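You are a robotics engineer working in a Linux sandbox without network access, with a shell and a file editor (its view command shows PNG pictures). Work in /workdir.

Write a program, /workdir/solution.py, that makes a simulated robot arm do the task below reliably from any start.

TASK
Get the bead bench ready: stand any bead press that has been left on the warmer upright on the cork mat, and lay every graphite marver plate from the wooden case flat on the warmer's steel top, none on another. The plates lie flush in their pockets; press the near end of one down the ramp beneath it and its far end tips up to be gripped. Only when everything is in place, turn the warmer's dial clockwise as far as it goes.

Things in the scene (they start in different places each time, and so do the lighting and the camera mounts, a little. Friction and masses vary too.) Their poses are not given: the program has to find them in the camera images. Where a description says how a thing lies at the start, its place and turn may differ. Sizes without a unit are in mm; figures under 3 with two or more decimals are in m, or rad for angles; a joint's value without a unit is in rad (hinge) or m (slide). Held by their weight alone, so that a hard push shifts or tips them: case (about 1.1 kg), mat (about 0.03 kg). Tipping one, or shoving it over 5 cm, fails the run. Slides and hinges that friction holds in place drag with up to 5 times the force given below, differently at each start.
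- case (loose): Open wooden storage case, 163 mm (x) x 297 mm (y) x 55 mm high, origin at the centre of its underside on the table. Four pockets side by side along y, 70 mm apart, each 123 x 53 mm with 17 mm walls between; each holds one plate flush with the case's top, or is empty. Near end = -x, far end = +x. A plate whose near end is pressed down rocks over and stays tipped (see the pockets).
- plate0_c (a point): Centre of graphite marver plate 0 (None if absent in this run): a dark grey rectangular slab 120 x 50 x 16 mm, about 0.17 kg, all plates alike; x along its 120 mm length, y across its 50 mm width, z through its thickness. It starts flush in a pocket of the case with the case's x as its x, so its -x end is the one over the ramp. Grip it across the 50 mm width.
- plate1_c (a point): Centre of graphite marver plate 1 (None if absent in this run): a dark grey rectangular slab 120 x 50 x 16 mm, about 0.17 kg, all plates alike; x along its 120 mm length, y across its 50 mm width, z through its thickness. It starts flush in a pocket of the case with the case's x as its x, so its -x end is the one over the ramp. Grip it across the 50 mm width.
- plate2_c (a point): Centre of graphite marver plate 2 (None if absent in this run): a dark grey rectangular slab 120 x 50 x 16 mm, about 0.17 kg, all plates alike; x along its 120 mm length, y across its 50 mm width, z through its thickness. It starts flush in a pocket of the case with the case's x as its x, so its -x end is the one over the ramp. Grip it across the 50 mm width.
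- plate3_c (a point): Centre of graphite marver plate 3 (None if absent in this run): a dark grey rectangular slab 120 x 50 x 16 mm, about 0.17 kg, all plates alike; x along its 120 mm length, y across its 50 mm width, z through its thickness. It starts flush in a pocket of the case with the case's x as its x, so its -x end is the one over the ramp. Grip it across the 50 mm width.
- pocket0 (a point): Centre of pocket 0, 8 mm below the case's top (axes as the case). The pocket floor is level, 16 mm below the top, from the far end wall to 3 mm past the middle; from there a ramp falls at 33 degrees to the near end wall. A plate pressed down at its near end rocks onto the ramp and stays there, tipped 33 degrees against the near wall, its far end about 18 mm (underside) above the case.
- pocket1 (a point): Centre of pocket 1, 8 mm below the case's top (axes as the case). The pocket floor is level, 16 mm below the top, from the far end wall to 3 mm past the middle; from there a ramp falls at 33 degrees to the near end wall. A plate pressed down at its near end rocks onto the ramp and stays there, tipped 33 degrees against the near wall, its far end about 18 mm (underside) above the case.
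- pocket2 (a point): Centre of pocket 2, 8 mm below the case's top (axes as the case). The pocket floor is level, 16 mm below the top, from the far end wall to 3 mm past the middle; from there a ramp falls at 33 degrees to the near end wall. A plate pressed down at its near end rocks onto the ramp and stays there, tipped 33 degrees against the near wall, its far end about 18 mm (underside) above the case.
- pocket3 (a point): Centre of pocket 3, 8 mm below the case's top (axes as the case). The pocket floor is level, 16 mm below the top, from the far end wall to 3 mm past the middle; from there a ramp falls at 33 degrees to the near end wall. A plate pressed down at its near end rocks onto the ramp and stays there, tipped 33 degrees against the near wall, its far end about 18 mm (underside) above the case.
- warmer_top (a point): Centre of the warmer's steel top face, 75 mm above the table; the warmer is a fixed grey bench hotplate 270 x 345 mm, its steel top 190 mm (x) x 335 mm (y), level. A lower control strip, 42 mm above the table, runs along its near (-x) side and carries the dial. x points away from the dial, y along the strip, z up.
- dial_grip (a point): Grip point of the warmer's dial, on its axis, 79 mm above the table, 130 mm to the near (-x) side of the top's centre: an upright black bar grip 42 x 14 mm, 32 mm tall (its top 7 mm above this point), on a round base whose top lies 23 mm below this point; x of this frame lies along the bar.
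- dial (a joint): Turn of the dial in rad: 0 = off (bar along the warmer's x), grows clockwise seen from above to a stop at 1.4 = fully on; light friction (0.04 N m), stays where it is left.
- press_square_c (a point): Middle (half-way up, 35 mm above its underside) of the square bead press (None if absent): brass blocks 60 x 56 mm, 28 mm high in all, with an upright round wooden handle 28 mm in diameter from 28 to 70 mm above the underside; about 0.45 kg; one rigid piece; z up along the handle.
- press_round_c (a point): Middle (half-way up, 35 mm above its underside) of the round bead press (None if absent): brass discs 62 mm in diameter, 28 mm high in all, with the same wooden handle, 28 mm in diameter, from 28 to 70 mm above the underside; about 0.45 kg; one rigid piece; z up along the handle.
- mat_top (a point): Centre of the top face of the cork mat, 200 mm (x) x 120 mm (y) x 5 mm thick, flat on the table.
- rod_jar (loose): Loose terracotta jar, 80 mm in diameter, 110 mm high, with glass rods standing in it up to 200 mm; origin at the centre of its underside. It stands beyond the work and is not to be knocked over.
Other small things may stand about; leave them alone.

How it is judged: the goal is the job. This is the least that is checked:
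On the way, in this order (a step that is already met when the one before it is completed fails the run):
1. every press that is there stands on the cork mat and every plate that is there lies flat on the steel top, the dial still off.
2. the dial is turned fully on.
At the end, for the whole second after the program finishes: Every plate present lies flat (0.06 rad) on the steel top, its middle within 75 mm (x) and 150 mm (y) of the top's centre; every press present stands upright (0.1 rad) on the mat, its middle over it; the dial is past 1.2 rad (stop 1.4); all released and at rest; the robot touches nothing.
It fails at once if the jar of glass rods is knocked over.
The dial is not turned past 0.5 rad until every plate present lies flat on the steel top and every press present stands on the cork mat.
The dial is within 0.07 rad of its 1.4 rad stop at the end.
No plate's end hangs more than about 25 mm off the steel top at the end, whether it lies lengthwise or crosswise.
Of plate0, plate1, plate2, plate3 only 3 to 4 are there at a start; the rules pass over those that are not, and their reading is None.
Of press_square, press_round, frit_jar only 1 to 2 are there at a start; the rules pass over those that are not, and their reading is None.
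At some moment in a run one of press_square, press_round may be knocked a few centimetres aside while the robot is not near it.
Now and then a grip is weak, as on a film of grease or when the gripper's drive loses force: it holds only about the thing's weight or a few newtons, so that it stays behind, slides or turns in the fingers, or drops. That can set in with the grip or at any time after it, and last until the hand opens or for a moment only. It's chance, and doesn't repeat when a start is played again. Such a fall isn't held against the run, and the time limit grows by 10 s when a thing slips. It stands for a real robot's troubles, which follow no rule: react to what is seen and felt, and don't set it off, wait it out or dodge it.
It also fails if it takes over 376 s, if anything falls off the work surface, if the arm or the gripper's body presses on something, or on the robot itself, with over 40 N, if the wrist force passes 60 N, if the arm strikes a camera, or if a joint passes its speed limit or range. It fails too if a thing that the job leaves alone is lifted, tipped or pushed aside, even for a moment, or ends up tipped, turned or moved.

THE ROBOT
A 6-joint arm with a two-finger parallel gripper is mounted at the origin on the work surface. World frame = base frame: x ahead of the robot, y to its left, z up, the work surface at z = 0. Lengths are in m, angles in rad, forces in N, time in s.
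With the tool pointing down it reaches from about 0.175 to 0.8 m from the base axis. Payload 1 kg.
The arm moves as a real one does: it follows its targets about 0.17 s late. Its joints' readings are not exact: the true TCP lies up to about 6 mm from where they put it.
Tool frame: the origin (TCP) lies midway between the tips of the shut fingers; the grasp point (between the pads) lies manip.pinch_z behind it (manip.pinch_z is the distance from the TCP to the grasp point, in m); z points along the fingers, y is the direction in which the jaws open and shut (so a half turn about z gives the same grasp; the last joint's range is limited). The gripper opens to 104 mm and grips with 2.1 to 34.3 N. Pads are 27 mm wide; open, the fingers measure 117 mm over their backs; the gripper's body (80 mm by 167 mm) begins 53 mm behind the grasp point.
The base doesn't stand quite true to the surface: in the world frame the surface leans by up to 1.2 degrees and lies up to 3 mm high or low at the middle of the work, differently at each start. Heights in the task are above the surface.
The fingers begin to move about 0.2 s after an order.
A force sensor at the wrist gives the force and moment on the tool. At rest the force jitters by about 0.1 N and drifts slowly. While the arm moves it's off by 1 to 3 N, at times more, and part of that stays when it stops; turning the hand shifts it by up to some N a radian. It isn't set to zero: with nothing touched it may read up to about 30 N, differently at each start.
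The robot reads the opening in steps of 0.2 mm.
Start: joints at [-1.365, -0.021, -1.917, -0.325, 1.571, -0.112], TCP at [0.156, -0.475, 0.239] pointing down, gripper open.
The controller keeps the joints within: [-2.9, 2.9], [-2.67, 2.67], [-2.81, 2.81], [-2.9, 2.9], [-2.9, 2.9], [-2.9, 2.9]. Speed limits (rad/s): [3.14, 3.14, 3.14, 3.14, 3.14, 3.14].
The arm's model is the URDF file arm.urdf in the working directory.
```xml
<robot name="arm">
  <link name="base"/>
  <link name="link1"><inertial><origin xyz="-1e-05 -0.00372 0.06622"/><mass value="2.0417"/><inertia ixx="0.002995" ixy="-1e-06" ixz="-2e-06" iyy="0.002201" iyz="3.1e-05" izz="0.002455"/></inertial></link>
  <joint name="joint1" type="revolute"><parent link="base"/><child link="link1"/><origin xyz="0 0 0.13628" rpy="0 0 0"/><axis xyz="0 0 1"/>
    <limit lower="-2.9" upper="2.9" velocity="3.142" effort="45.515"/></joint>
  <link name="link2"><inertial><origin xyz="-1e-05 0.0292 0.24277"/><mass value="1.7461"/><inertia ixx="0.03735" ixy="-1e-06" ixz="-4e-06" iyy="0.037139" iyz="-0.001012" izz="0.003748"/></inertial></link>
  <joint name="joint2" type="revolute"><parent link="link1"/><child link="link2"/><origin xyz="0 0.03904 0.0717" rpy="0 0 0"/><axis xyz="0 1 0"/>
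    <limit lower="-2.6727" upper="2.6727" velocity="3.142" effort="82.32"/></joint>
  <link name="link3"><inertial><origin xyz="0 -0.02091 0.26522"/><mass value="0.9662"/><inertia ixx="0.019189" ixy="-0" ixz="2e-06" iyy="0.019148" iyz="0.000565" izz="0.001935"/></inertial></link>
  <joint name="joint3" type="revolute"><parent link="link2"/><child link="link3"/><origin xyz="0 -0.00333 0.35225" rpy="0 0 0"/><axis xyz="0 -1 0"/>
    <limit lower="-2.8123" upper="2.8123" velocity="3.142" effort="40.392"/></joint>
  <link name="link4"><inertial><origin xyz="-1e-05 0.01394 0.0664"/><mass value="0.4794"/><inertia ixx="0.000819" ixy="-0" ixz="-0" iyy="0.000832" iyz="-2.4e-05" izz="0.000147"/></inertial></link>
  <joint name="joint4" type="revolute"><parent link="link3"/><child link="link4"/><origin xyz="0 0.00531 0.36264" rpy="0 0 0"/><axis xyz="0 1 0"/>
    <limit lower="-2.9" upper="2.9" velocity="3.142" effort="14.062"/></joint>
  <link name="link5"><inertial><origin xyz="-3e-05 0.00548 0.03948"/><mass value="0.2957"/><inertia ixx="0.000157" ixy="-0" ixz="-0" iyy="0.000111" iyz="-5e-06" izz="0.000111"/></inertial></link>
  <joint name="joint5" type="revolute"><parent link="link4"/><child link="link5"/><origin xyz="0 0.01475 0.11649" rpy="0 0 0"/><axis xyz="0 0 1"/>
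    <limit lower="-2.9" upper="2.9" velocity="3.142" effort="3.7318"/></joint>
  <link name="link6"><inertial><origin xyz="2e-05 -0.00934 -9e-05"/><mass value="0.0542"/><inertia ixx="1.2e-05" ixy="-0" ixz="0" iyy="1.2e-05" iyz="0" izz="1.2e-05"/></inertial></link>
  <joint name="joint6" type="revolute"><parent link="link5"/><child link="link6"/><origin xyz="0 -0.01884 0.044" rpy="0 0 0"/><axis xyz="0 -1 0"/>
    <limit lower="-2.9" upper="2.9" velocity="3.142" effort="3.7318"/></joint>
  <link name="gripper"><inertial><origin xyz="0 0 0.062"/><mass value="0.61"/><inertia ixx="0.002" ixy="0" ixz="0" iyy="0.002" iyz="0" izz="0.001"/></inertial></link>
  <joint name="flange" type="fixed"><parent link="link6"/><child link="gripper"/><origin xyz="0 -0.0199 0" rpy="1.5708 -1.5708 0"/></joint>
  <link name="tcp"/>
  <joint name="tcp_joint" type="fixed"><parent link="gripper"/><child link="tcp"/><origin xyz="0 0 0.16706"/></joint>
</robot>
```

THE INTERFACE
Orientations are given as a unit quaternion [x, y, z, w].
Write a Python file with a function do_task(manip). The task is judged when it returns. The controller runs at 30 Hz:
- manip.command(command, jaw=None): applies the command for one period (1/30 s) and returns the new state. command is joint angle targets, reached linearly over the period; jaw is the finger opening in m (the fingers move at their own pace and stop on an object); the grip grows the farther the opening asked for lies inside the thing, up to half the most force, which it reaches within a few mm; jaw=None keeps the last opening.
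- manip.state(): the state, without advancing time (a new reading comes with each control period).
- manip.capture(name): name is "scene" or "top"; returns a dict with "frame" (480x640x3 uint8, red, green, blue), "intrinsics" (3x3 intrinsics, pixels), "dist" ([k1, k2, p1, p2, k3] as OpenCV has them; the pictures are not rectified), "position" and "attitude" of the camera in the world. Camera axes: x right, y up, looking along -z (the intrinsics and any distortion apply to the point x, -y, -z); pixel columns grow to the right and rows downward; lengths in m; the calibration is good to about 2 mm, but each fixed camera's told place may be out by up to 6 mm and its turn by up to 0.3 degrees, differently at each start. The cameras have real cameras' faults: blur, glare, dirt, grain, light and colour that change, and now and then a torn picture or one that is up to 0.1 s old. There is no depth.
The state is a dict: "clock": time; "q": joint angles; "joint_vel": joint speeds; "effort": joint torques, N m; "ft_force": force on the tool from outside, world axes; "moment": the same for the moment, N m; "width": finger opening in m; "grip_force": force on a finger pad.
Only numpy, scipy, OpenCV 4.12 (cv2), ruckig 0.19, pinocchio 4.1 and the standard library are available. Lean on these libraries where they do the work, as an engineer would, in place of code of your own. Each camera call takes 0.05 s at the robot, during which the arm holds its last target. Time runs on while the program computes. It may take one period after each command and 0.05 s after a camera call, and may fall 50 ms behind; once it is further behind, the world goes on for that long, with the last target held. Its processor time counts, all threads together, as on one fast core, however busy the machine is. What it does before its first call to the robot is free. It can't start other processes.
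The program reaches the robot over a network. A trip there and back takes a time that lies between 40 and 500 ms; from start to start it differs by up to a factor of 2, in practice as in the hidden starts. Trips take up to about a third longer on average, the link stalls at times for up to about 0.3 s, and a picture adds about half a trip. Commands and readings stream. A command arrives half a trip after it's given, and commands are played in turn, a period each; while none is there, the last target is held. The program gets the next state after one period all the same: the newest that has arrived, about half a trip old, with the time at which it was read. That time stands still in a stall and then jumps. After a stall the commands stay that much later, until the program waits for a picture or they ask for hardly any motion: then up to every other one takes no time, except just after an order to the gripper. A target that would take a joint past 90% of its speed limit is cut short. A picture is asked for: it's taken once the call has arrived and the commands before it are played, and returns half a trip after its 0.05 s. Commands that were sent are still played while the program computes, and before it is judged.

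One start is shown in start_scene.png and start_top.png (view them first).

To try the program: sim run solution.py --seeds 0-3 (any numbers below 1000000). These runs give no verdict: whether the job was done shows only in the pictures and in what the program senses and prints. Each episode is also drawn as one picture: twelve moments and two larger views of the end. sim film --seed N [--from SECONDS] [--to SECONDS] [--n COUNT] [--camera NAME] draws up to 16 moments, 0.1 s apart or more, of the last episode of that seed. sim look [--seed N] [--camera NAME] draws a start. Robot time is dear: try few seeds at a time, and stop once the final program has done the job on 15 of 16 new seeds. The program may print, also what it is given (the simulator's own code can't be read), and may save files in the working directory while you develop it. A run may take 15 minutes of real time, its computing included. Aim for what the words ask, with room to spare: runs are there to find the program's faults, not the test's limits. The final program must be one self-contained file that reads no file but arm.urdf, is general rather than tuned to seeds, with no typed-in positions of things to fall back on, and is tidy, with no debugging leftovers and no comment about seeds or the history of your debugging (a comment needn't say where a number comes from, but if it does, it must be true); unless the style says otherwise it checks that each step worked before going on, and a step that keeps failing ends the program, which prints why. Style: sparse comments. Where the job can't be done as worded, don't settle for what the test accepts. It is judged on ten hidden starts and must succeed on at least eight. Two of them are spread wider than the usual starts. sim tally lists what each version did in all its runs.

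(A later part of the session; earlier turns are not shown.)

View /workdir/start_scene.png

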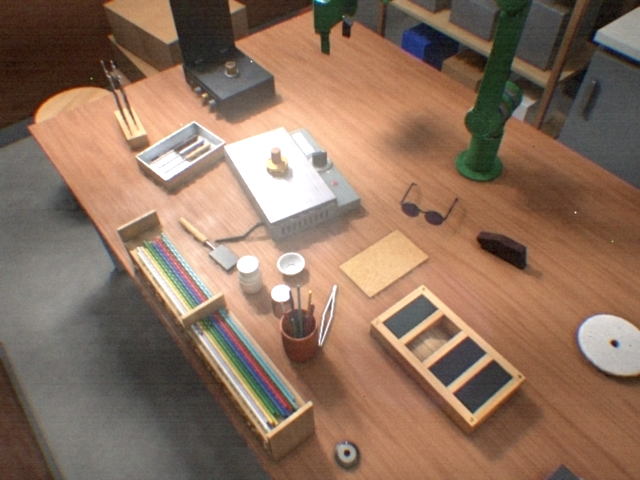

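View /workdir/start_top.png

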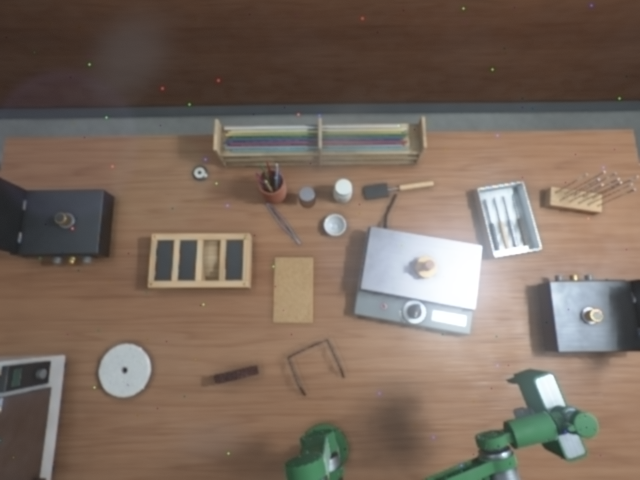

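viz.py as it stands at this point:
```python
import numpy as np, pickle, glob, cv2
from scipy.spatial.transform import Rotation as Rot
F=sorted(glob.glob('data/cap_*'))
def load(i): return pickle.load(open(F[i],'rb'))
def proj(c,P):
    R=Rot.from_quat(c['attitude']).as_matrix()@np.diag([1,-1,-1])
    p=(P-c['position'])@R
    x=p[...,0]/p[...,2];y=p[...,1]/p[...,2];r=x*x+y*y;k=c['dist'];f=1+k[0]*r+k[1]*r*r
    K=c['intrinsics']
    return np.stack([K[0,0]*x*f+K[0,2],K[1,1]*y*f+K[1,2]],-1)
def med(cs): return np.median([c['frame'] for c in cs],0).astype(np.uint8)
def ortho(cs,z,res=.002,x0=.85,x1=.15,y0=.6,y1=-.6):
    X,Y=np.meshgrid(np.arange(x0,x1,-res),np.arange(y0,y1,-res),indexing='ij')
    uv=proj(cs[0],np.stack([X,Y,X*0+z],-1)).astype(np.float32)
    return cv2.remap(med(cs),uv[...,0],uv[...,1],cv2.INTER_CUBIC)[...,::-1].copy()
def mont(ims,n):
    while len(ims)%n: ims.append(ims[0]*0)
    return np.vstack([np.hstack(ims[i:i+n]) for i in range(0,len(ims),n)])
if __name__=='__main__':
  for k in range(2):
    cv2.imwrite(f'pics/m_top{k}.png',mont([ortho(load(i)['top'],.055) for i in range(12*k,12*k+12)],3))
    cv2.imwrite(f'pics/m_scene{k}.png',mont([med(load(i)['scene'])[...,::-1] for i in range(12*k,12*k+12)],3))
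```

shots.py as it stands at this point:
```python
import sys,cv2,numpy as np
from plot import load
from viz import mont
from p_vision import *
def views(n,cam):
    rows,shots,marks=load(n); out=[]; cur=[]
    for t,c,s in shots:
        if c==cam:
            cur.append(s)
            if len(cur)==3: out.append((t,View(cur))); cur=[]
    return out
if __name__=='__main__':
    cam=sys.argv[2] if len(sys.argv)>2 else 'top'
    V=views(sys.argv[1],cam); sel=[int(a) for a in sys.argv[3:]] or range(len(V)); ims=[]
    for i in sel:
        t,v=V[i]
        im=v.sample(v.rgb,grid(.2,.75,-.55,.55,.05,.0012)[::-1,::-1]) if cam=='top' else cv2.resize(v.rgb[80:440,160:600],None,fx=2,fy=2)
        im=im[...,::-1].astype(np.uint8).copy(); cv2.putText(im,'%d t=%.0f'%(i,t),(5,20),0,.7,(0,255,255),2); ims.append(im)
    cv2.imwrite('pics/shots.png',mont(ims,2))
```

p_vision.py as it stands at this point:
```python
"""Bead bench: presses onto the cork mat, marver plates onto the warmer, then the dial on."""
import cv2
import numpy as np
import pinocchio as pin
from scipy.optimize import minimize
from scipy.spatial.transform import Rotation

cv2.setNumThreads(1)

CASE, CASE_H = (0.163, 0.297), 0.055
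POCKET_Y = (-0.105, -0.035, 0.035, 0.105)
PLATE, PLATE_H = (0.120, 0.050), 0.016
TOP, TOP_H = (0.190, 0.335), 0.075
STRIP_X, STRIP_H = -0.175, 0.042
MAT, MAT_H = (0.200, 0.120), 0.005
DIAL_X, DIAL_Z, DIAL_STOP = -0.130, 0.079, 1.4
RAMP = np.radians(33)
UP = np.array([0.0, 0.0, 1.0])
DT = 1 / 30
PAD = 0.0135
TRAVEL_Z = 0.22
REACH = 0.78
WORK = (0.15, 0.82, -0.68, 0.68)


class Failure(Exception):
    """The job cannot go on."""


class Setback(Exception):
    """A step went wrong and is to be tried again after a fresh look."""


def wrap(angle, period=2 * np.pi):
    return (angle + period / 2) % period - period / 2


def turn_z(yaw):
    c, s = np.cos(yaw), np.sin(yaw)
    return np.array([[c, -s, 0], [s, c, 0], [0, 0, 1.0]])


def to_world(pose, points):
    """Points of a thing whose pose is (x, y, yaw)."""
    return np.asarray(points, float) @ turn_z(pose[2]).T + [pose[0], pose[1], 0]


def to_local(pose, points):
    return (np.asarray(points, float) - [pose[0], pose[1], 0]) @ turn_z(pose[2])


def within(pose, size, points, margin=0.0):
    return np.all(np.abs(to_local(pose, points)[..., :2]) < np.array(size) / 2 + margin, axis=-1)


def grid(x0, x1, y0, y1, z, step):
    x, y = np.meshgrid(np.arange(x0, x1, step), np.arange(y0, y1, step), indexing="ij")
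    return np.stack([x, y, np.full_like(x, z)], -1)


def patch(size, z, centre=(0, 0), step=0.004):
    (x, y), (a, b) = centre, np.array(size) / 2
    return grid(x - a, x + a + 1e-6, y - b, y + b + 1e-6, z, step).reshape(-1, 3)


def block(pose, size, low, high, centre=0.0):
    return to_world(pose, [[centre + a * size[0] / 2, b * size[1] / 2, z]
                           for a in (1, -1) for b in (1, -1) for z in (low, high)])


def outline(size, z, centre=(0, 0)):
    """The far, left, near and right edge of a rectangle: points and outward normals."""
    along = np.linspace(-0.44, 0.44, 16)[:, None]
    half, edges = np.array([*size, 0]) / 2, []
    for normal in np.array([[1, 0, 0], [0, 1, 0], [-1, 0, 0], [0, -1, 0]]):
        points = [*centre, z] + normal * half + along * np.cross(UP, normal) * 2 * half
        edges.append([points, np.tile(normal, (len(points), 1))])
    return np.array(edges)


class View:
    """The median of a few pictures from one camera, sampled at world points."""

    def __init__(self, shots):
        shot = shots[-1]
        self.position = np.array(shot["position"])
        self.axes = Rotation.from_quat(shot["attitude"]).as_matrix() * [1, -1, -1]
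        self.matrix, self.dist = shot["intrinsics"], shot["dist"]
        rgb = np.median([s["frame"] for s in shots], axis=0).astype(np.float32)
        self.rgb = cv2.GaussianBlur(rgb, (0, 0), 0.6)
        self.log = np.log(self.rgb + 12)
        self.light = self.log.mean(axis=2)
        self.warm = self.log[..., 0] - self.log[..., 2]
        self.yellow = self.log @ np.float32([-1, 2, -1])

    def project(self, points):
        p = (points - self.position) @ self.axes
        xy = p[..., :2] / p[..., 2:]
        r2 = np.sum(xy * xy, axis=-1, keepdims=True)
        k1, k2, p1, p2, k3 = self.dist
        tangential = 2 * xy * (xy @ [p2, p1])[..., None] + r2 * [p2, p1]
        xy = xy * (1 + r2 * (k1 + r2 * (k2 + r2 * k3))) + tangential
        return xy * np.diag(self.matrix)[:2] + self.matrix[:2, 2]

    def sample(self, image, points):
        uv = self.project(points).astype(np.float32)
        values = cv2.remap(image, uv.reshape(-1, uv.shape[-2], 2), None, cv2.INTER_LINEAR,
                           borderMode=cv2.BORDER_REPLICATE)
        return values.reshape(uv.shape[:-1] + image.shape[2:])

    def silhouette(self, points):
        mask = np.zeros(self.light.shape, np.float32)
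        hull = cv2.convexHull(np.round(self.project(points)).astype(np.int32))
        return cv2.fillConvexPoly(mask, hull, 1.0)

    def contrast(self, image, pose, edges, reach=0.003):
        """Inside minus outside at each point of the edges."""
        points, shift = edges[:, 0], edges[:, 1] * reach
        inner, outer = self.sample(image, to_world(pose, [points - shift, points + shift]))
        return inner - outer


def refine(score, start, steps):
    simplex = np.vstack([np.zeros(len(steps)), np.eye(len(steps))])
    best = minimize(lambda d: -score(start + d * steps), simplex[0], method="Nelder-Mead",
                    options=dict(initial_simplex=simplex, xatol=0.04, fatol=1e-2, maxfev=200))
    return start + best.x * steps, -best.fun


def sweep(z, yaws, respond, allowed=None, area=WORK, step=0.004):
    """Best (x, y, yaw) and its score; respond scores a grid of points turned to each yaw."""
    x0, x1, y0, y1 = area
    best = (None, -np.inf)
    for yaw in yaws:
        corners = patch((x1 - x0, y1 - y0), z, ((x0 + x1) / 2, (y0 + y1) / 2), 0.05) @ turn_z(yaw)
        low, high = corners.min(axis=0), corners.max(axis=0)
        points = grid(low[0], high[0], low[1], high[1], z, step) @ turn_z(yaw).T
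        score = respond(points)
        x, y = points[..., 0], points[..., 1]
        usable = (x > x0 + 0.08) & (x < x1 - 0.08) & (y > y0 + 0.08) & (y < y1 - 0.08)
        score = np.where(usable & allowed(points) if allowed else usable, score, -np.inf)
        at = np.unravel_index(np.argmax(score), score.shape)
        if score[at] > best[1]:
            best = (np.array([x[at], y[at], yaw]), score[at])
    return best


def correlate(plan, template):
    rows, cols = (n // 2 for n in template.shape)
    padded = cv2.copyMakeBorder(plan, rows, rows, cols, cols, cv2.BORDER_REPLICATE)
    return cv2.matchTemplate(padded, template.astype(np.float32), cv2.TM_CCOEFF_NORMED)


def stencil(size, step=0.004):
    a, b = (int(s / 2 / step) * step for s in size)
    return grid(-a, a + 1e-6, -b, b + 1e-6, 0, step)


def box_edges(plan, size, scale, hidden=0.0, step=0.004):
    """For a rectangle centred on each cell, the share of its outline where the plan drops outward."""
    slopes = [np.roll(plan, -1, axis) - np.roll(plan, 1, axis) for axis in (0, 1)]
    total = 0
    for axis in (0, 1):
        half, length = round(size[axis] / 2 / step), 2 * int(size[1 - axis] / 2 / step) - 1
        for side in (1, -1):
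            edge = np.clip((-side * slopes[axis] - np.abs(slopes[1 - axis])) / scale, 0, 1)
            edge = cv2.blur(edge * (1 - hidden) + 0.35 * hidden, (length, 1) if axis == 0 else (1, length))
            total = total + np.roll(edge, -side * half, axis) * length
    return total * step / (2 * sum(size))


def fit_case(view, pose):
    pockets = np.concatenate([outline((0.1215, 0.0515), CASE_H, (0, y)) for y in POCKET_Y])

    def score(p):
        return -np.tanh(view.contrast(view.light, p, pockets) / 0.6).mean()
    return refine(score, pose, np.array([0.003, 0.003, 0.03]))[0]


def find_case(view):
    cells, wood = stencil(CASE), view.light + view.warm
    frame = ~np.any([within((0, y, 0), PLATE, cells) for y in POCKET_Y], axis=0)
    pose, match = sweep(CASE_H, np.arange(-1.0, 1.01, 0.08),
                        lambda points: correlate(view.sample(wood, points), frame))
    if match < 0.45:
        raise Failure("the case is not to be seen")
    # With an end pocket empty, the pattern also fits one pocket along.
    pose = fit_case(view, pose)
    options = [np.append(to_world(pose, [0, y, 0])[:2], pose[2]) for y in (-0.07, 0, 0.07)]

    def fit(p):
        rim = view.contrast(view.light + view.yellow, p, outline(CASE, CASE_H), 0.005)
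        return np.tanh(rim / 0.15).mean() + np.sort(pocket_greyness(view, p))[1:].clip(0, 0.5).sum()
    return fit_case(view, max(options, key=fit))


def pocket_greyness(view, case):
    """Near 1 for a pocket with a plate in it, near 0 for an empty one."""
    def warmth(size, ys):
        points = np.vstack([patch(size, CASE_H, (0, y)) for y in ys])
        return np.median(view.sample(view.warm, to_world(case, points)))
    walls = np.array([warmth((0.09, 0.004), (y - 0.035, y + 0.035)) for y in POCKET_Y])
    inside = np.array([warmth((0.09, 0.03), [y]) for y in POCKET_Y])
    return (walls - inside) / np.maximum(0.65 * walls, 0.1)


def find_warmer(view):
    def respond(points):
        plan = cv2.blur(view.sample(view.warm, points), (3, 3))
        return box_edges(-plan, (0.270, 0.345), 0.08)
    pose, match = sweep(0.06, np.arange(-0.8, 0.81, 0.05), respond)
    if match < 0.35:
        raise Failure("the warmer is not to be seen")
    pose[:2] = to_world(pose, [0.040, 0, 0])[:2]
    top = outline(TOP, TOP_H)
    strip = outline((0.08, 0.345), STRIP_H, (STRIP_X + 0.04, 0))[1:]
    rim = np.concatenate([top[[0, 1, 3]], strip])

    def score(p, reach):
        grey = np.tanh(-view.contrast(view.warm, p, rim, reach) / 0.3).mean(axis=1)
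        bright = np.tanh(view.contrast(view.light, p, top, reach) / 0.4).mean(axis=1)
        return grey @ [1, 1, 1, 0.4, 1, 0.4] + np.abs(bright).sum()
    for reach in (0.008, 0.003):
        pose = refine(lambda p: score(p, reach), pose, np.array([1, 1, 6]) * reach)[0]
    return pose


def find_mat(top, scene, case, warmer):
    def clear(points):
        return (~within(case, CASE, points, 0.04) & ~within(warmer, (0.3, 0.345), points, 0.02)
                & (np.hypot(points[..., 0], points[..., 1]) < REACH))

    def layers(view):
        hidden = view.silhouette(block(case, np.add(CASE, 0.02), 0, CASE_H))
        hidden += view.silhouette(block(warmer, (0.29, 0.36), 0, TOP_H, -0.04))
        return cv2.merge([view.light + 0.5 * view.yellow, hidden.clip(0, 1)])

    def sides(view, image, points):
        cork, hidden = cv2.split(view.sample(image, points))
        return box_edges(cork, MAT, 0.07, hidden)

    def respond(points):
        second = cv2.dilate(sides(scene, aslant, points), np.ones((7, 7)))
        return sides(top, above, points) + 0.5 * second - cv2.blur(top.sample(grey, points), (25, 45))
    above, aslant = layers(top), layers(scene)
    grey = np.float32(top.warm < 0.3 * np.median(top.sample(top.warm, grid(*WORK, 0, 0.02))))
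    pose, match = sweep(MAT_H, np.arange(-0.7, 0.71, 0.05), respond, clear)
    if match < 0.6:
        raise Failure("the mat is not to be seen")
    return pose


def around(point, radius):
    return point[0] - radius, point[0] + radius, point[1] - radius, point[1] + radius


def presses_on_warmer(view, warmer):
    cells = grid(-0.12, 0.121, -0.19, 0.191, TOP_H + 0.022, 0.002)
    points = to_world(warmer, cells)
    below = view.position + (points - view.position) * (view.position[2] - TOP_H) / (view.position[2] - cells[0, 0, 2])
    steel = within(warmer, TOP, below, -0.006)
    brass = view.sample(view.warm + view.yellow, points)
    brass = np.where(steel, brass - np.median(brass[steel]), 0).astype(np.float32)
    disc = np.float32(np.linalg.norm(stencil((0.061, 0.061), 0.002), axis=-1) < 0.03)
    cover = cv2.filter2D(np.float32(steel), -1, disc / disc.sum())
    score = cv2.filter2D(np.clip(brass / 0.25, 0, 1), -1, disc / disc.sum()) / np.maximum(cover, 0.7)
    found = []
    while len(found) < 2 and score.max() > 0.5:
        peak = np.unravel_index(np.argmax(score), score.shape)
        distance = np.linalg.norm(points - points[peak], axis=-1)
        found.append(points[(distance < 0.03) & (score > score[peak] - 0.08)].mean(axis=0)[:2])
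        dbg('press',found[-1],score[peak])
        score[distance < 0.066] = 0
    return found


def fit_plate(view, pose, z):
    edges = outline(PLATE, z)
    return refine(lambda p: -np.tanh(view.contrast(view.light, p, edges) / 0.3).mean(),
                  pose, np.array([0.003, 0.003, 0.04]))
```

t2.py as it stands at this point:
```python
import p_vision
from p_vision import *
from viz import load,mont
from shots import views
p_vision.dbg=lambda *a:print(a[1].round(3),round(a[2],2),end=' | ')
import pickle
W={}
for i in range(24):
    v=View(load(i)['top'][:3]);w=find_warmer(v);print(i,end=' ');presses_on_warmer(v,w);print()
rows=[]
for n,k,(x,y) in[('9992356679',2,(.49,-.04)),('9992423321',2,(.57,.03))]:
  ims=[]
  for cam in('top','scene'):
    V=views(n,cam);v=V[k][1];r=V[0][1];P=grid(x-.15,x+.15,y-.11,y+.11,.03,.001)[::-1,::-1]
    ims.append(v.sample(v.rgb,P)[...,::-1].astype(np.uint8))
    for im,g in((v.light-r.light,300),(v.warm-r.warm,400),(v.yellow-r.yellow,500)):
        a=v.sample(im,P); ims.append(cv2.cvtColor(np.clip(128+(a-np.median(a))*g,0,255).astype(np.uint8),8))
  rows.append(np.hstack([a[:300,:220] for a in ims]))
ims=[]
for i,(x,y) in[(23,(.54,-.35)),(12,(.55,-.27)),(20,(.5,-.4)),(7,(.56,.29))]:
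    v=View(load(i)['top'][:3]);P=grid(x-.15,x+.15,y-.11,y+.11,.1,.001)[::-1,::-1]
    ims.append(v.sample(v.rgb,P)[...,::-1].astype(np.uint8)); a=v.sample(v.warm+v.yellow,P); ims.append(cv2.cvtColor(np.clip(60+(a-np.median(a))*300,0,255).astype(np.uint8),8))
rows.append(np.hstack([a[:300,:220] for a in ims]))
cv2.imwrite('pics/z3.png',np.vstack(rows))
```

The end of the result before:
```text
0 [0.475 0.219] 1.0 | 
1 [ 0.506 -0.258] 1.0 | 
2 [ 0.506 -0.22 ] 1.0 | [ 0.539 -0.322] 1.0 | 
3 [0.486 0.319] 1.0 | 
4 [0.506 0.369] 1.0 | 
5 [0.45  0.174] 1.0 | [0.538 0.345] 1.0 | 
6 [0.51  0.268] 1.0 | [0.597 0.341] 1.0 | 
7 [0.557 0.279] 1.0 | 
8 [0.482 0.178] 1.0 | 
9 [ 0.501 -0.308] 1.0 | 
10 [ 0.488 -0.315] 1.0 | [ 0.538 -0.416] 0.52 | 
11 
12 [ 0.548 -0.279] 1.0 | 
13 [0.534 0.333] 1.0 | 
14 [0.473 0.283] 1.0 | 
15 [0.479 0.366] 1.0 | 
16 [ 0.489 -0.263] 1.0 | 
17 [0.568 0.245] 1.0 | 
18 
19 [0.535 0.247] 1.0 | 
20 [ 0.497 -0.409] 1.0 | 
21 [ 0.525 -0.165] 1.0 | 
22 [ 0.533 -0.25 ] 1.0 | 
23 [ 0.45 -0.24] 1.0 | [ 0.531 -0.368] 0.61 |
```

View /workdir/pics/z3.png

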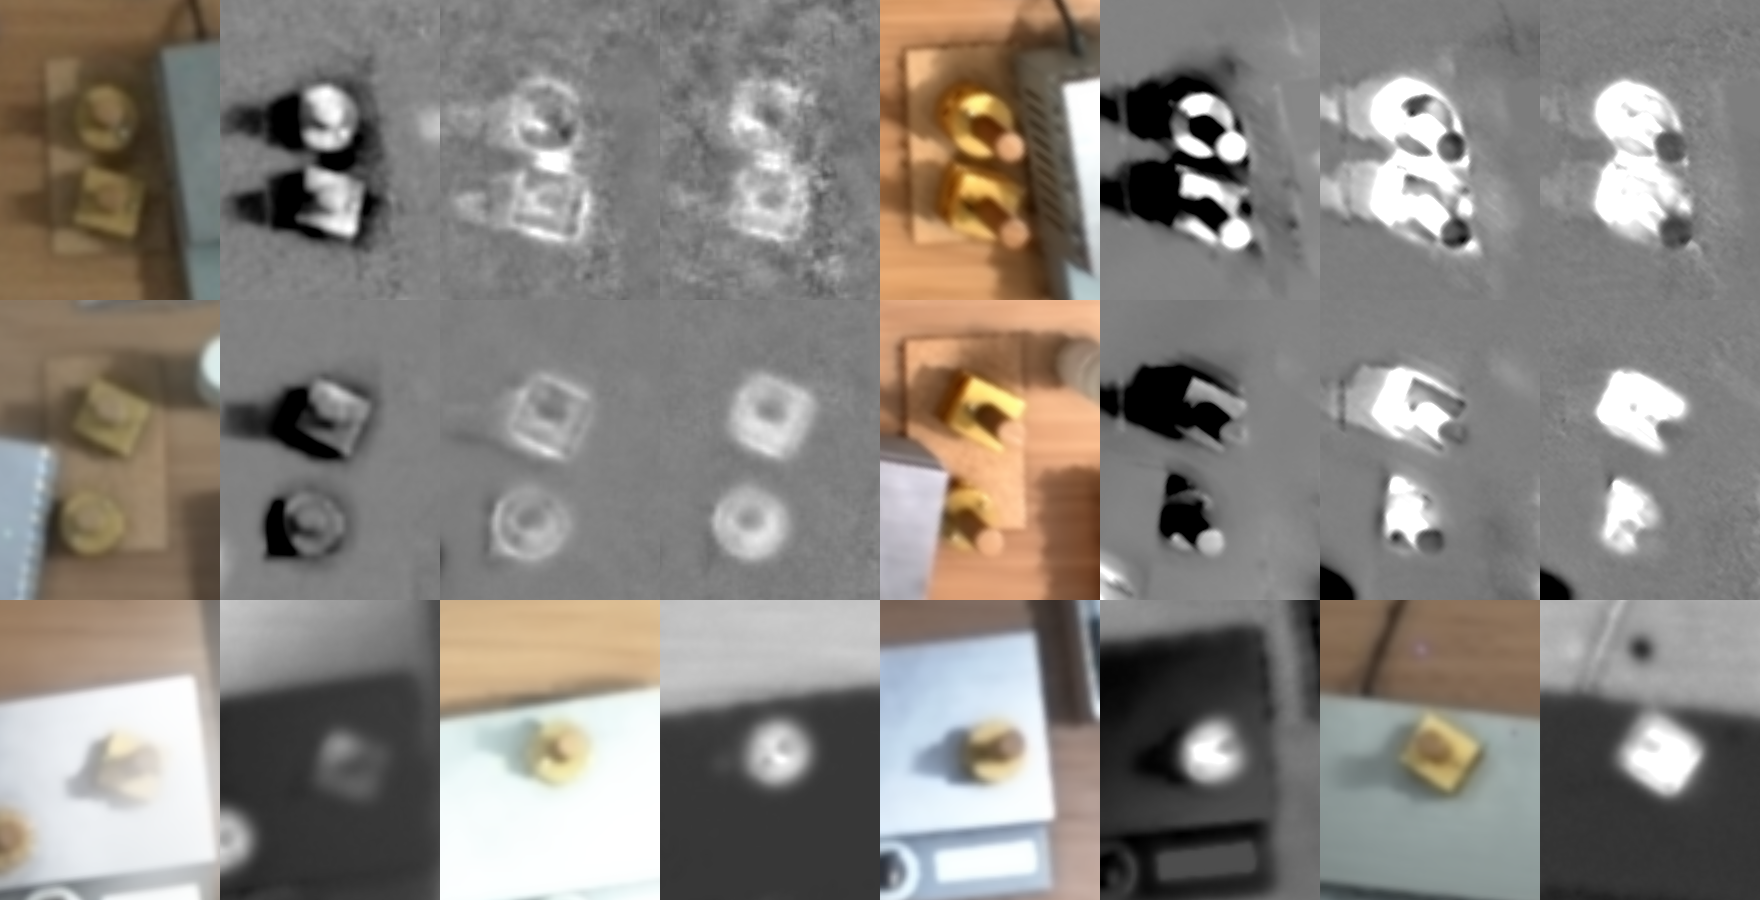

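```bash
cd /workdir; python - <<'E'
s=open('p_vision.py').read()
s=s[:s.index("def around(")]
s=s.replace("from scipy.optimize import minimize","from scipy.optimize import differential_evolution, minimize")
s=s.replace("import cv2\n","from itertools import product\n\nimport cv2\n",1)
s=s.replace("TRAVEL_Z = 0.22","TRAVEL_Z = 0.23")
s=s.replace("RAMP = ","SLOT_Y = (-0.12, -0.04, 0.04, 0.12)\nHANDLE, HANDLE_Z = 0.028, 0.040\nRAMP = ")
# sampling split in two so that pixel positions can be used directly
s=s.replace('''    def sample(self, image, points):
        uv = self.project(points).astype(np.float32)
        values = cv2.remap(image, uv.reshape(-1, uv.shape[-2], 2), None, cv2.INTER_LINEAR,
                           borderMode=cv2.BORDER_REPLICATE)
        return values.reshape(uv.shape[:-1] + image.shape[2:])
''','''    def sample(self, image, points):
        return pixels(image, self.project(points))

    def slide(self, points, z):
        """The points moved along their lines of sight to height z."""
        rays = points - self.position
        return self.position + rays * (z - self.position[2]) / rays[..., 2:]
''')
s=s.replace('''class View:''','''def pixels(image, uv):
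    values = cv2.remap(image, uv.reshape(-1, uv.shape[-2], 2).astype(np.float32), None,
                       cv2.INTER_LINEAR, borderMode=cv2.BORDER_REPLICATE)
    return values.reshape(uv.shape[:-1] + image.shape[2:])


class View:''')
s=s.replace('''def refine(score, start, steps):''','''def refine(score, start, steps):''').replace("maxfev=200","maxfev=70 * len(steps)")
s=s.replace('''        usable = (x > x0 + 0.08) & (x < x1 - 0.08) & (y > y0 + 0.08) & (y < y1 - 0.08)
        score = np.where(usable & allowed(points) if allowed else usable, score, -np.inf)''','''        usable = (x > x0 + 0.08) & (x < x1 - 0.08) & (y > y0 + 0.08) & (y < y1 - 0.08)
        score = np.where(usable & allowed(points) if allowed else usable, score, -np.inf)''')
s=s.replace("def sweep(z, yaws, respond, allowed=None, area=WORK, step=0.004):","def sweep(z, yaws, respond, allowed=None, step=0.004):").replace("x0, x1, y0, y1 = area","x0, x1, y0, y1 = WORK")
s=s.replace('''    pockets = np.concatenate([outline((0.1215, 0.0515), CASE_H, (0, y)) for y in POCKET_Y])

    def score(p):
        return -np.tanh(view.contrast(view.light, p, pockets) / 0.6).mean()
    return refine(score, pose, np.array([0.003, 0.003, 0.03]))[0]''','''    edges, wood = pocket_edges(), view.light + view.warm

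    def score(p):
        return -np.tanh(view.contrast(wood, p, edges) / 0.9).mean()
    return refine(score, pose, np.array([0.003, 0.003, 0.03]))[0]''')
s=s.replace("def fit_case(",'''def pocket_edges():
    return np.concatenate([outline((0.1215, 0.0515), CASE_H, (0, y)) for y in POCKET_Y])


def fit_case(''')
s=s.replace('''def find_warmer(''','''def full_pockets(top, scene, case):
    above, aslant = (g / max(np.sort(g)[2], 0.5) for g in (pocket_greyness(v, case) for v in (top, scene)))
    dbg('pockets',above,aslant)
    return [k for k in range(4) if above[k] > 0.4 or above[k] + aslant[k] > 0.8 or k != np.argmin(above)]


def find_warmer(''')
s+='''

def align(scene, case, warmer):
    """Shift and turn the scene camera until it agrees with the top one on the case and the warmer."""
    position, axes, wood = scene.position, scene.axes, scene.light + scene.warm
    pockets, steel = pocket_edges(), outline(TOP, TOP_H)

    def score(change, reach):
        turn = Rotation.from_rotvec(change[3:]).as_matrix()
        pivot = np.append((case[:2] + warmer[:2]) / 2, CASE_H)
        scene.position, scene.axes = pivot + turn @ (position - pivot) + change[:3], turn @ axes
        dark = np.tanh(scene.contrast(wood, case, pockets, reach) / 0.9).mean()
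        rim = np.tanh(scene.contrast(scene.light - scene.warm, warmer, steel, reach) / 0.5).mean()
        return rim - dark - 0.02 * np.sum((change / 0.015) ** 2)
    shifts = np.arange(-0.018, 0.019, 0.006)
    change = max((np.array([x, y, 0, 0, 0, 0]) for x in shifts for y in shifts), key=lambda c: score(c, 0.005))
    change, _ = refine(lambda c: score(c, 0.003), change, np.array([3, 3, 3, 8, 8, 8]) * 1e-3)
    dbg('align',change,_)
    score(change, 0.003)


def disc(outer, inner=-1.0):
    radius = np.linalg.norm(stencil((2 * outer + 0.001,) * 2, 0.002), axis=-1)
    mask = np.float32((radius <= outer) & (radius > inner))
    return mask / mask.sum()


def peaks(score, points, count, least):
    score, found = score.copy(), []
    while len(found) < count and score.max() > least:
        peak = np.unravel_index(np.argmax(score), score.shape)
        distance = np.linalg.norm(points - points[peak], axis=-1)
        weights = np.where(distance < 0.025, np.maximum(score - 0.8 * score[peak], 0), 0)
        found.append(np.tensordot(weights, points, 2) / weights.sum())
        dbg('peak',found[-1][:2],score[peak])
        score[distance < 0.058] = 0
    return found


def presses_on_warmer(view, warmer):
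    points = to_world(warmer, grid(-0.12, 0.121, -0.19, 0.191, TOP_H + 0.022, 0.002))
    steel = np.float32(within(warmer, TOP, view.slide(points, TOP_H), -0.008))

    def mean(values, kernel, least):
        return cv2.filter2D(values * steel, -1, kernel) / np.maximum(cv2.filter2D(steel, -1, kernel), least)
    brass = view.sample(view.warm + view.yellow, points)
    brass = np.tanh((brass - np.median(brass[steel > 0])) / 0.35)
    colour = mean(brass, disc(0.03), 0.7) - np.maximum(mean(brass, disc(0.056, 0.044), 0.1), 0)
    busy = mean(np.hypot(*np.gradient(view.sample(view.light, points))), disc(0.03), 0.7)
    score = colour * np.clip(busy / 0.012, 0, 1) * within(warmer, TOP, points, -0.01)
    return [np.append(p[:2], TOP_H) for p in peaks(score, points, 2, 0.15)]


def presses_elsewhere(now, before, count, allowed):
    """Where brass has appeared since the earlier views, at the height of a base on the mat."""
    points = grid(0.27, WORK[1], *WORK[2:], MAT_H + 0.02, 0.002)
    scores = []
    for view, earlier in zip(now, before):
        change = view.sample(view.yellow - earlier.yellow, points)
        change = np.tanh((change - np.median(change)) / 0.2)
        scores.append(cv2.filter2D(change, -1, disc(0.031)))
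    support = cv2.dilate(scores[1], np.ones((15, 15))).clip(0, 1)
    return peaks(scores[0] * (1 + 0.5 * support) * allowed(points), points, count, 0.12)


def fit_flat_plate(view, pose):
    edges = outline(PLATE, TOP_H + PLATE_H)
    inside = patch((0.112, 0.042), TOP_H + PLATE_H, step=0.007)

    def sharpness(p):
        return -np.tanh(view.contrast(view.light, p, edges) / 0.4).mean()
    pose, _ = refine(lambda p: sharpness(p) - 2 * view.sample(view.light, to_world(p, inside)).mean(),
                     pose, np.array([0.003, 0.003, 0.04]))
    return pose, sharpness(pose)


class Terrain:
    """Heights above the table of everything whose place is known."""
    cells = grid(0, 0.95, -0.8, 0.8, 0, 0.002)

    def __init__(self, case, full, warmer, mat, presses, plates):
        self.heights = np.zeros(self.cells.shape[:2], np.float32)
        self.add(mat, MAT, MAT_H)
        local = to_local(case, self.cells)
        wood = np.full_like(self.heights, CASE_H)
        for k in set(range(4)) - set(full):
            pocket = within((0, POCKET_Y[k], 0), (0.126, 0.057), local)
            wood[pocket] += np.minimum(local[pocket][:, 0] + 0.003, 0) * np.tan(RAMP) - PLATE_H
        self.add(case, CASE, wood)
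        self.add(warmer, (TOP[0], 0.345), TOP_H)
        self.add(warmer, (0.08, 0.345), STRIP_H, STRIP_X + 0.04)
        self.add(warmer, (0.042, 0.02), DIAL_Z + 0.007, DIAL_X)
        for press in presses:
            radius = np.linalg.norm(self.cells[..., :2] - press[:2], axis=-1)
            self.heights = np.maximum(self.heights, np.select(
                [radius < HANDLE / 2, radius < 0.032], [press[2] + 0.070, press[2] + 0.028]))
        for plate in plates:
            self.add(plate, PLATE, TOP_H + PLATE_H)
        self.grown = cv2.dilate(self.heights, np.ones((3, 3)))

    def add(self, pose, size, height, centre=0.0):
        covered = within(np.append(to_world(pose, [centre, 0, 0])[:2], pose[2]), size, self.cells)
        self.heights = np.maximum(self.heights, covered * height)

    def __call__(self, points, grown=False):
        index = np.round((points[..., :2] - self.cells[0, 0, :2]) / 0.002).astype(int)
        index = index.clip(0, np.array(self.heights.shape) - 1)
        return (self.grown if grown else self.heights)[index[..., 0], index[..., 1]]

    def clearance(self, tcp, axes, opening):
        """Room under the fingers and under the gripper's body."""
        fingers = [[x, side * (opening / 2 + y), z] for x in (-PAD, 0, PAD) for side in (1, -1)
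                   for y, z in ((0, 0), (0.007, 0), (0.012, -0.03))]
        body = patch((0.08, 0.168), -0.064, step=0.008)
        return [np.min(p[:, 2] - self(p, True)) for p in (tcp + fingers @ axes.T, tcp + body @ axes.T)]


def unlike_graphite(view, first, case, pockets):
    """How far each pixel's colour is from that of the plates as they first lay in the case."""
    points = to_world(case, np.vstack([patch((0.09, 0.03), CASE_H, (0, POCKET_Y[k])) for k in pockets]))
    drift = np.median(view.sample(view.log - first.log, grid(*WORK, 0, 0.02)), axis=(0, 1))
    change = view.log - drift - np.median(first.sample(first.log, points), axis=0)
    return np.float32(change.mean(axis=2).clip(0) + 1.3 * np.abs(change[..., 0] - change[..., 2]))


def plate_blob(view, distance, known):
    """Points on the largest graphite-coloured patch that is not accounted for."""
    points = grid(*WORK, CASE_H, 0.003)
    distance, unknown = view.sample(distance, points), view.sample(known, points) < 0.3
    for limit, area in ((0.22, 0.003), (0.32, 0.0015), (0.45, 0.001), (0.6, 0.0006)):
        mask = cv2.morphologyEx(np.uint8((distance < limit) & unknown), cv2.MORPH_OPEN, np.ones((4, 4)))
        count, labels, stats, _ = cv2.connectedComponentsWithStats(mask)
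        if count > 1 and stats[1:, cv2.CC_STAT_AREA].max() * 0.003 ** 2 > area:
            return points[labels == 1 + np.argmax(stats[1:, cv2.CC_STAT_AREA])]
    raise Setback("a plate is nowhere to be seen")


def fit_stray_plate(views, distances, blob, terrain):
    """Centre and axes of a plate that rests on the terrain in any attitude."""
    half = np.array([*PLATE, PLATE_H]) / 2
    skin = np.array(list(product(np.linspace(-1, 1, 13), (-1, 0, 1), (-1, 1)))) * (half - [0.002, 0.002, 0])
    core = np.array(list(product(np.linspace(-0.85, 0.85, 6), (-0.7, 0, 0.7), [0]))) * half
    eye, faces, edges = np.eye(3), [], []
    for along, a, b in product((0, 1), (1, -1), (1, -1)):
        faces.append([a * eye[1 - along], b * eye[2]])
        edges.append((np.sum(faces[-1], axis=0) + np.linspace(-0.85, 0.85, 7)[:, None] * eye[along]) * half)
    faces, edges, lengths = np.array(faces), np.array(edges), np.repeat(PLATE, 4)
    rays = blob[::max(1, len(blob) // 40)] - views[0].position

    def rest(params):
        axes = Rotation.from_euler("ZYX", params[2:].T).as_matrix()
        centre = np.column_stack([*params[:2], np.zeros(len(axes))])
        points = centre[:, None] + skin @ axes.swapaxes(1, 2)
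        centre[:, 2] = np.max(terrain(points) - points[..., 2], axis=1)
        return centre, axes

    def cost(params):
        centre, axes = rest(params)
        to_rows, total = axes.swapaxes(1, 2), 4 * centre[:, 2]
        for view, distance, weight in zip(views, distances, (1, 0.6)):
            camera = np.einsum("nj,nji->ni", view.position - centre, axes)
            facing = np.einsum("ni,efi->nef", camera, faces) > 0
            rim = (facing[..., 0] != facing[..., 1]) * lengths
            uv = view.project(centre[:, None, None] + edges @ to_rows[:, None])
            normal = (uv[:, :, -1] - uv[:, :, 0])[..., ::-1] * [1, -1]
            normal *= np.sum(normal * (uv[:, :, 3] - view.project(centre)[:, None]), axis=-1, keepdims=True)
            normal = (1.3 * normal / (np.linalg.norm(normal, axis=-1, keepdims=True) + 1e-9))[:, :, None]
            step = np.tanh((pixels(distance, uv + normal) - pixels(distance, uv - normal)) / 0.35)
            inside = view.sample(distance, centre[:, None] + core @ to_rows).clip(0, 0.8).mean(axis=1)
            total += weight * (1.2 * inside - np.sum(step.mean(axis=2) * rim, axis=1) / rim.sum(axis=1))
        origin, local = np.einsum("nj,nji->ni", views[0].position - centre, axes)[:, None], rays @ axes
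        near, far = ((sign * np.copysign(half + 0.002, local) - origin) / local for sign in (-1, 1))
        return total - np.mean(near.max(axis=2) < far.min(axis=2), axis=1)

    middle = blob.mean(axis=0)
    bounds = np.array([middle[0] + [-0.05, 0.05], middle[1] + [-0.05, 0.05], [-2, 2], [-1.6, 1.6], [-1.6, 1.6]])
    rng, best = np.random.default_rng(0), None
    for lean in (0.02, 0.4, 1.0):
        start = rng.uniform(*bounds.T, (1500, 5)) * [1, 1, 1, lean, lean]
        start = start[np.argsort(cost(start.T))[:60]]
        result = differential_evolution(cost, bounds, init=start, maxiter=70, tol=0.002, rng=rng,
                                        vectorized=True, updating="deferred", polish=False)
        dbg('  de',result.x,result.fun)
        best = result if best is None or result.fun < best.fun - 0.03 else best
    centre, axes = rest(best.x[:, None])
    return centre[0], axes[0]
'''
s=s.replace("middle[0] + [-0.05, 0.05], middle[1] + [-0.05, 0.05]","middle[0] + np.array([-0.05, 0.05]), middle[1] + np.array([-0.05, 0.05])")
s=s.replace('''    bounds = np.array([middle[0] + np.array([-0.05, 0.05]), middle[1] + np.array([-0.05, 0.05]), [-2, 2], [-1.6, 1.6], [-1.6, 1.6]])''','''    bounds = np.array([*middle[:2], 0, 0, 0])[:, None] + np.outer([0.05, 0.05, 2, 1.6, 1.6], [-1, 1])''')
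open('p_vision.py','w').write(s)
E
cat > t2.py <<'E'
import p_vision,time
from p_vision import *
from viz import load,mont
from shots import views
p_vision.dbg=lambda *a:print(*[np.round(np.float64(x),3) if not isinstance(x,str) else x for x in a],end=' | ')
pk=p_vision.peaks
p_vision.peaks=lambda s,p,c,l:pk(s,p,3,.04)
for i in range(24):
    v=View(load(i)['top'][:3]);sc=View(load(i)['scene'][:3]);w=find_warmer(v);c=find_case(v);print(i,end=' ');presses_on_warmer(v,w);print('\n     ',end='');align(sc,c,w);print(full_pockets(v,sc,c))
for n in('9992356679','9992423321'):
    T,S=views(n,'top'),views(n,'scene');w=find_warmer(T[0][1]);c=find_case(T[0][1])
    for k in (1,2):
        presses_elsewhere([T[k][1],S[k][1]],[T[0][1],S[0][1]],2,lambda P:~within(c,CASE,P,.02)&~within(w,TOP,P,.02));print()
    for y in SLOT_Y:
        p0=np.append(to_world(w,[0,y,0])[:2],w[2]);p,sh=fit_flat_plate(T[-1][1],p0);print((p-p0).round(4),sh)
E
python t2.py
```

```text
0 peak [0.475 0.219] 0.849 | 
     align [-0.009  0.005  0.001  0.001 -0.003 -0.002] 1.264 | pockets [ 0.982  1.003 -0.038  1.   ] [ 0.974  1.001 -0.745  1.   ] | [0, 1, 3]
1 peak [ 0.505 -0.258] 0.924 | 
     align [ 0.007  0.003  0.003 -0.004 -0.002 -0.011] 1.026 | pockets [1.056 1.    0.764 0.98 ] [0.943 0.973 1.025 1.   ] | [0, 1, 2, 3]
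2 peak [ 0.506 -0.219] 0.913 | peak [ 0.538 -0.322] 0.895 | 
     align [ 0.007 -0.003  0.003 -0.007  0.001 -0.01 ] 1.145 | pockets [ 1.028 -0.     0.986  1.   ] [ 0.964 -0.006  1.002  1.   ] | [0, 2, 3]
3 peak [0.487 0.32 ] 0.83 | 
     align [-0.001 -0.001 -0.013  0.003 -0.006 -0.007] 1.154 | pockets [0.983 0.954 1.    1.06 ] [0.977 0.995 1.    1.053] | [0, 1, 2, 3]
4 peak [0.505 0.37 ] 0.823 | 
     align [-0.004  0.007 -0.002 -0.011  0.005 -0.01 ] 0.947 | pockets [ 0.976  1.    -0.041  1.147] [ 1.286  0.689 -5.88   1.   ] | [0, 1, 3]
5 peak [0.538 0.346] 0.895 | peak [0.451 0.175] 0.882 | 
     align [-0.003 -0.006  0.002 -0.007  0.004 -0.005] 0.923 | pockets [0.998 1.    1.    1.06 ] [-1.179 -1.375 -1.031  1.262] | [0, 1, 2, 3]
6 peak [0.509 0.268] 0.941 | peak [0.591 0.342] 0.906 | 
     align [-0.004  0.002 -0.002 -0.007 -0.003 -0.002] 1.067 | pockets [1.    0.939 1.048 0.989] [0.494 0.99  1.    1.011] | [0, 1, 2, 3]
7 peak [0.554 0.279] 0.831 | 
     align [ 0.007 -0.     0.004 -0.011  0.006 -0.   ] 1.493 | pockets [1.009 1.    0.993 0.973] [0.999 1.    1.    1.   ] | [0, 1, 2, 3]
8 peak [0.482 0.179] 0.872 | 
     align [-0.007  0.     0.     0.006  0.    -0.002] 1.06 | pockets [ 0.985 -0.318  1.     1.034] [ 1.161 -6.505  0.515  1.   ] | [0, 2, 3]
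9 peak [ 0.501 -0.307] 0.864 | 
     align [ 0.007 -0.002  0.001  0.01  -0.004 -0.005] 1.03 | pockets [0.979 1.083 1.    0.956] [1.018 0.703 0.562 1.   ] | [0, 1, 2, 3]
10 peak [ 0.489 -0.313] 0.883 | 
     align [-0.001 -0.001  0.003 -0.002  0.    -0.008] 1.233 | pockets [1.    0.047 0.99  1.   ] [1.006 0.183 0.996 1.   ] | [0, 2, 3]
11 
     align [-0.005  0.006 -0.001  0.001  0.005  0.003] 0.931 | pockets [ 1.006 -0.101  1.     0.99 ] [ 0.911 -2.748  1.058  1.   ] | [0, 2, 3]
12 peak [ 0.548 -0.279] 0.791 | 
     align [-0.008  0.003  0.001  0.014  0.006 -0.007] 1.598 | pockets [0.939 1.    0.835 1.033] [0.971 1.    0.994 1.009] | [0, 1, 2, 3]
13 peak [0.534 0.333] 0.834 | 
     align [ 0.009  0.008 -0.004 -0.011 -0.     0.001] 0.687 | pockets [0.935 1.    1.091 0.063] [ 0.392  0.39   0.506 -9.518] | [0, 1, 2]
14 peak [0.474 0.284] 0.827 | 
     align [-0.001 -0.001  0.003 -0.002  0.002  0.002] 0.805 | pockets [0.024 0.952 1.015 1.   ] [-11.026   0.      0.      0.   ] | [1, 2, 3]
15 peak [0.48  0.366] 0.835 | 
     align [ 0.002 -0.005  0.005 -0.02   0.001  0.002] 1.229 | pockets [-0.02   0.966  1.021  1.   ] [-1.08   0.957  1.     1.023] | [1, 2, 3]
16 peak [ 0.489 -0.263] 0.888 | 
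     align [-0.007 -0.012  0.004  0.006 -0.005  0.004] 0.98 | pockets [1.045 1.    0.939 0.935] [1.075 1.    0.869 0.941] | [0, 1, 2, 3]
17 peak [0.564 0.246] 0.859 | 
     align [-0.016  0.007  0.002 -0.008 -0.004  0.008] 1.001 | pockets [0.908 0.939 1.016 1.   ] [1.    0.999 1.    1.017] | [0, 1, 2, 3]
18 
     align [-0.004 -0.005 -0.    -0.001  0.001  0.001] 1.571 | pockets [1.049 0.979 1.    0.971] [0.91  0.925 1.008 1.   ] | [0, 1, 2, 3]
19 peak [0.535 0.248] 0.862 | 
     align [ 0.007  0.005  0.001 -0.003  0.008 -0.001] 0.997 | pockets [1.    1.021 0.994 0.978] [1.    1.07  0.863 0.693] | [0, 1, 2, 3]
20 peak [ 0.5   -0.405] 0.694 | peak [ 0.454 -0.323] 0.072 | 
     align [-0.001 -0.006 -0.002  0.007  0.004  0.008] 1.599 | pockets [0.042 1.066 0.998 1.   ] [0.422 1.    1.    1.   ] | [1, 2, 3]
21 peak [ 0.525 -0.166] 0.934 | 
     align [ 0.007  0.005  0.001  0.001 -0.004  0.001] 1.149 | pockets [-0.025  1.003  1.     0.859] [0.159 0.678 1.    1.001] | [1, 2, 3]
22 peak [ 0.531 -0.249] 0.904 | 
     align [ 0.002 -0.007  0.     0.002  0.001 -0.003] 1.066 | pockets [0.791 1.    1.021 0.998] [1.008 1.    0.921 0.94 ] | [0, 1, 2, 3]
23 peak [ 0.45 -0.24] 0.826 | peak [ 0.529 -0.369] 0.359 | 
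     align [ 0.004 -0.006 -0.001  0.014  0.001 -0.003] 1.221 | pockets [ 1.007 -0.128  0.996  1.   ] [ 1.028 -0.164  0.992  1.   ] | [0, 2, 3]
peak [ 0.518 -0.03 ] 0.611 | peak [ 0.432 -0.675] 0.29 | peak [ 0.566 -0.063] 0.238 | 
peak [ 0.438 -0.041] 0.83 | peak [ 0.5   -0.029] 0.672 | peak [ 0.548 -0.026] 0.455 | 
[ 0.0287  0.0669 -1.4611] 0.20689854
[ 0.0018  0.0024 -0.0262] 0.6020838
[-0.0005  0.0027 -0.027 ] 0.52527595
[ 0.0005  0.0027 -0.0054] 0.4869117
peak [0.601 0.031] 0.867 | peak [ 0.634 -0.016] 0.207 | peak [0.642 0.067] 0.175 | 
peak [0.602 0.031] 0.839 | peak [0.496 0.048] 0.747 | peak [ 0.63  -0.016] 0.218 | 
[ 0.0003  0.0031 -0.0067] 0.5592891
[ 0.0012  0.0026 -0.01  ] 0.5275197
[ 0.0017  0.003  -0.0012] 0.43218178
[ 0.0004 -0.0013 -0.0236] 0.43956736
```

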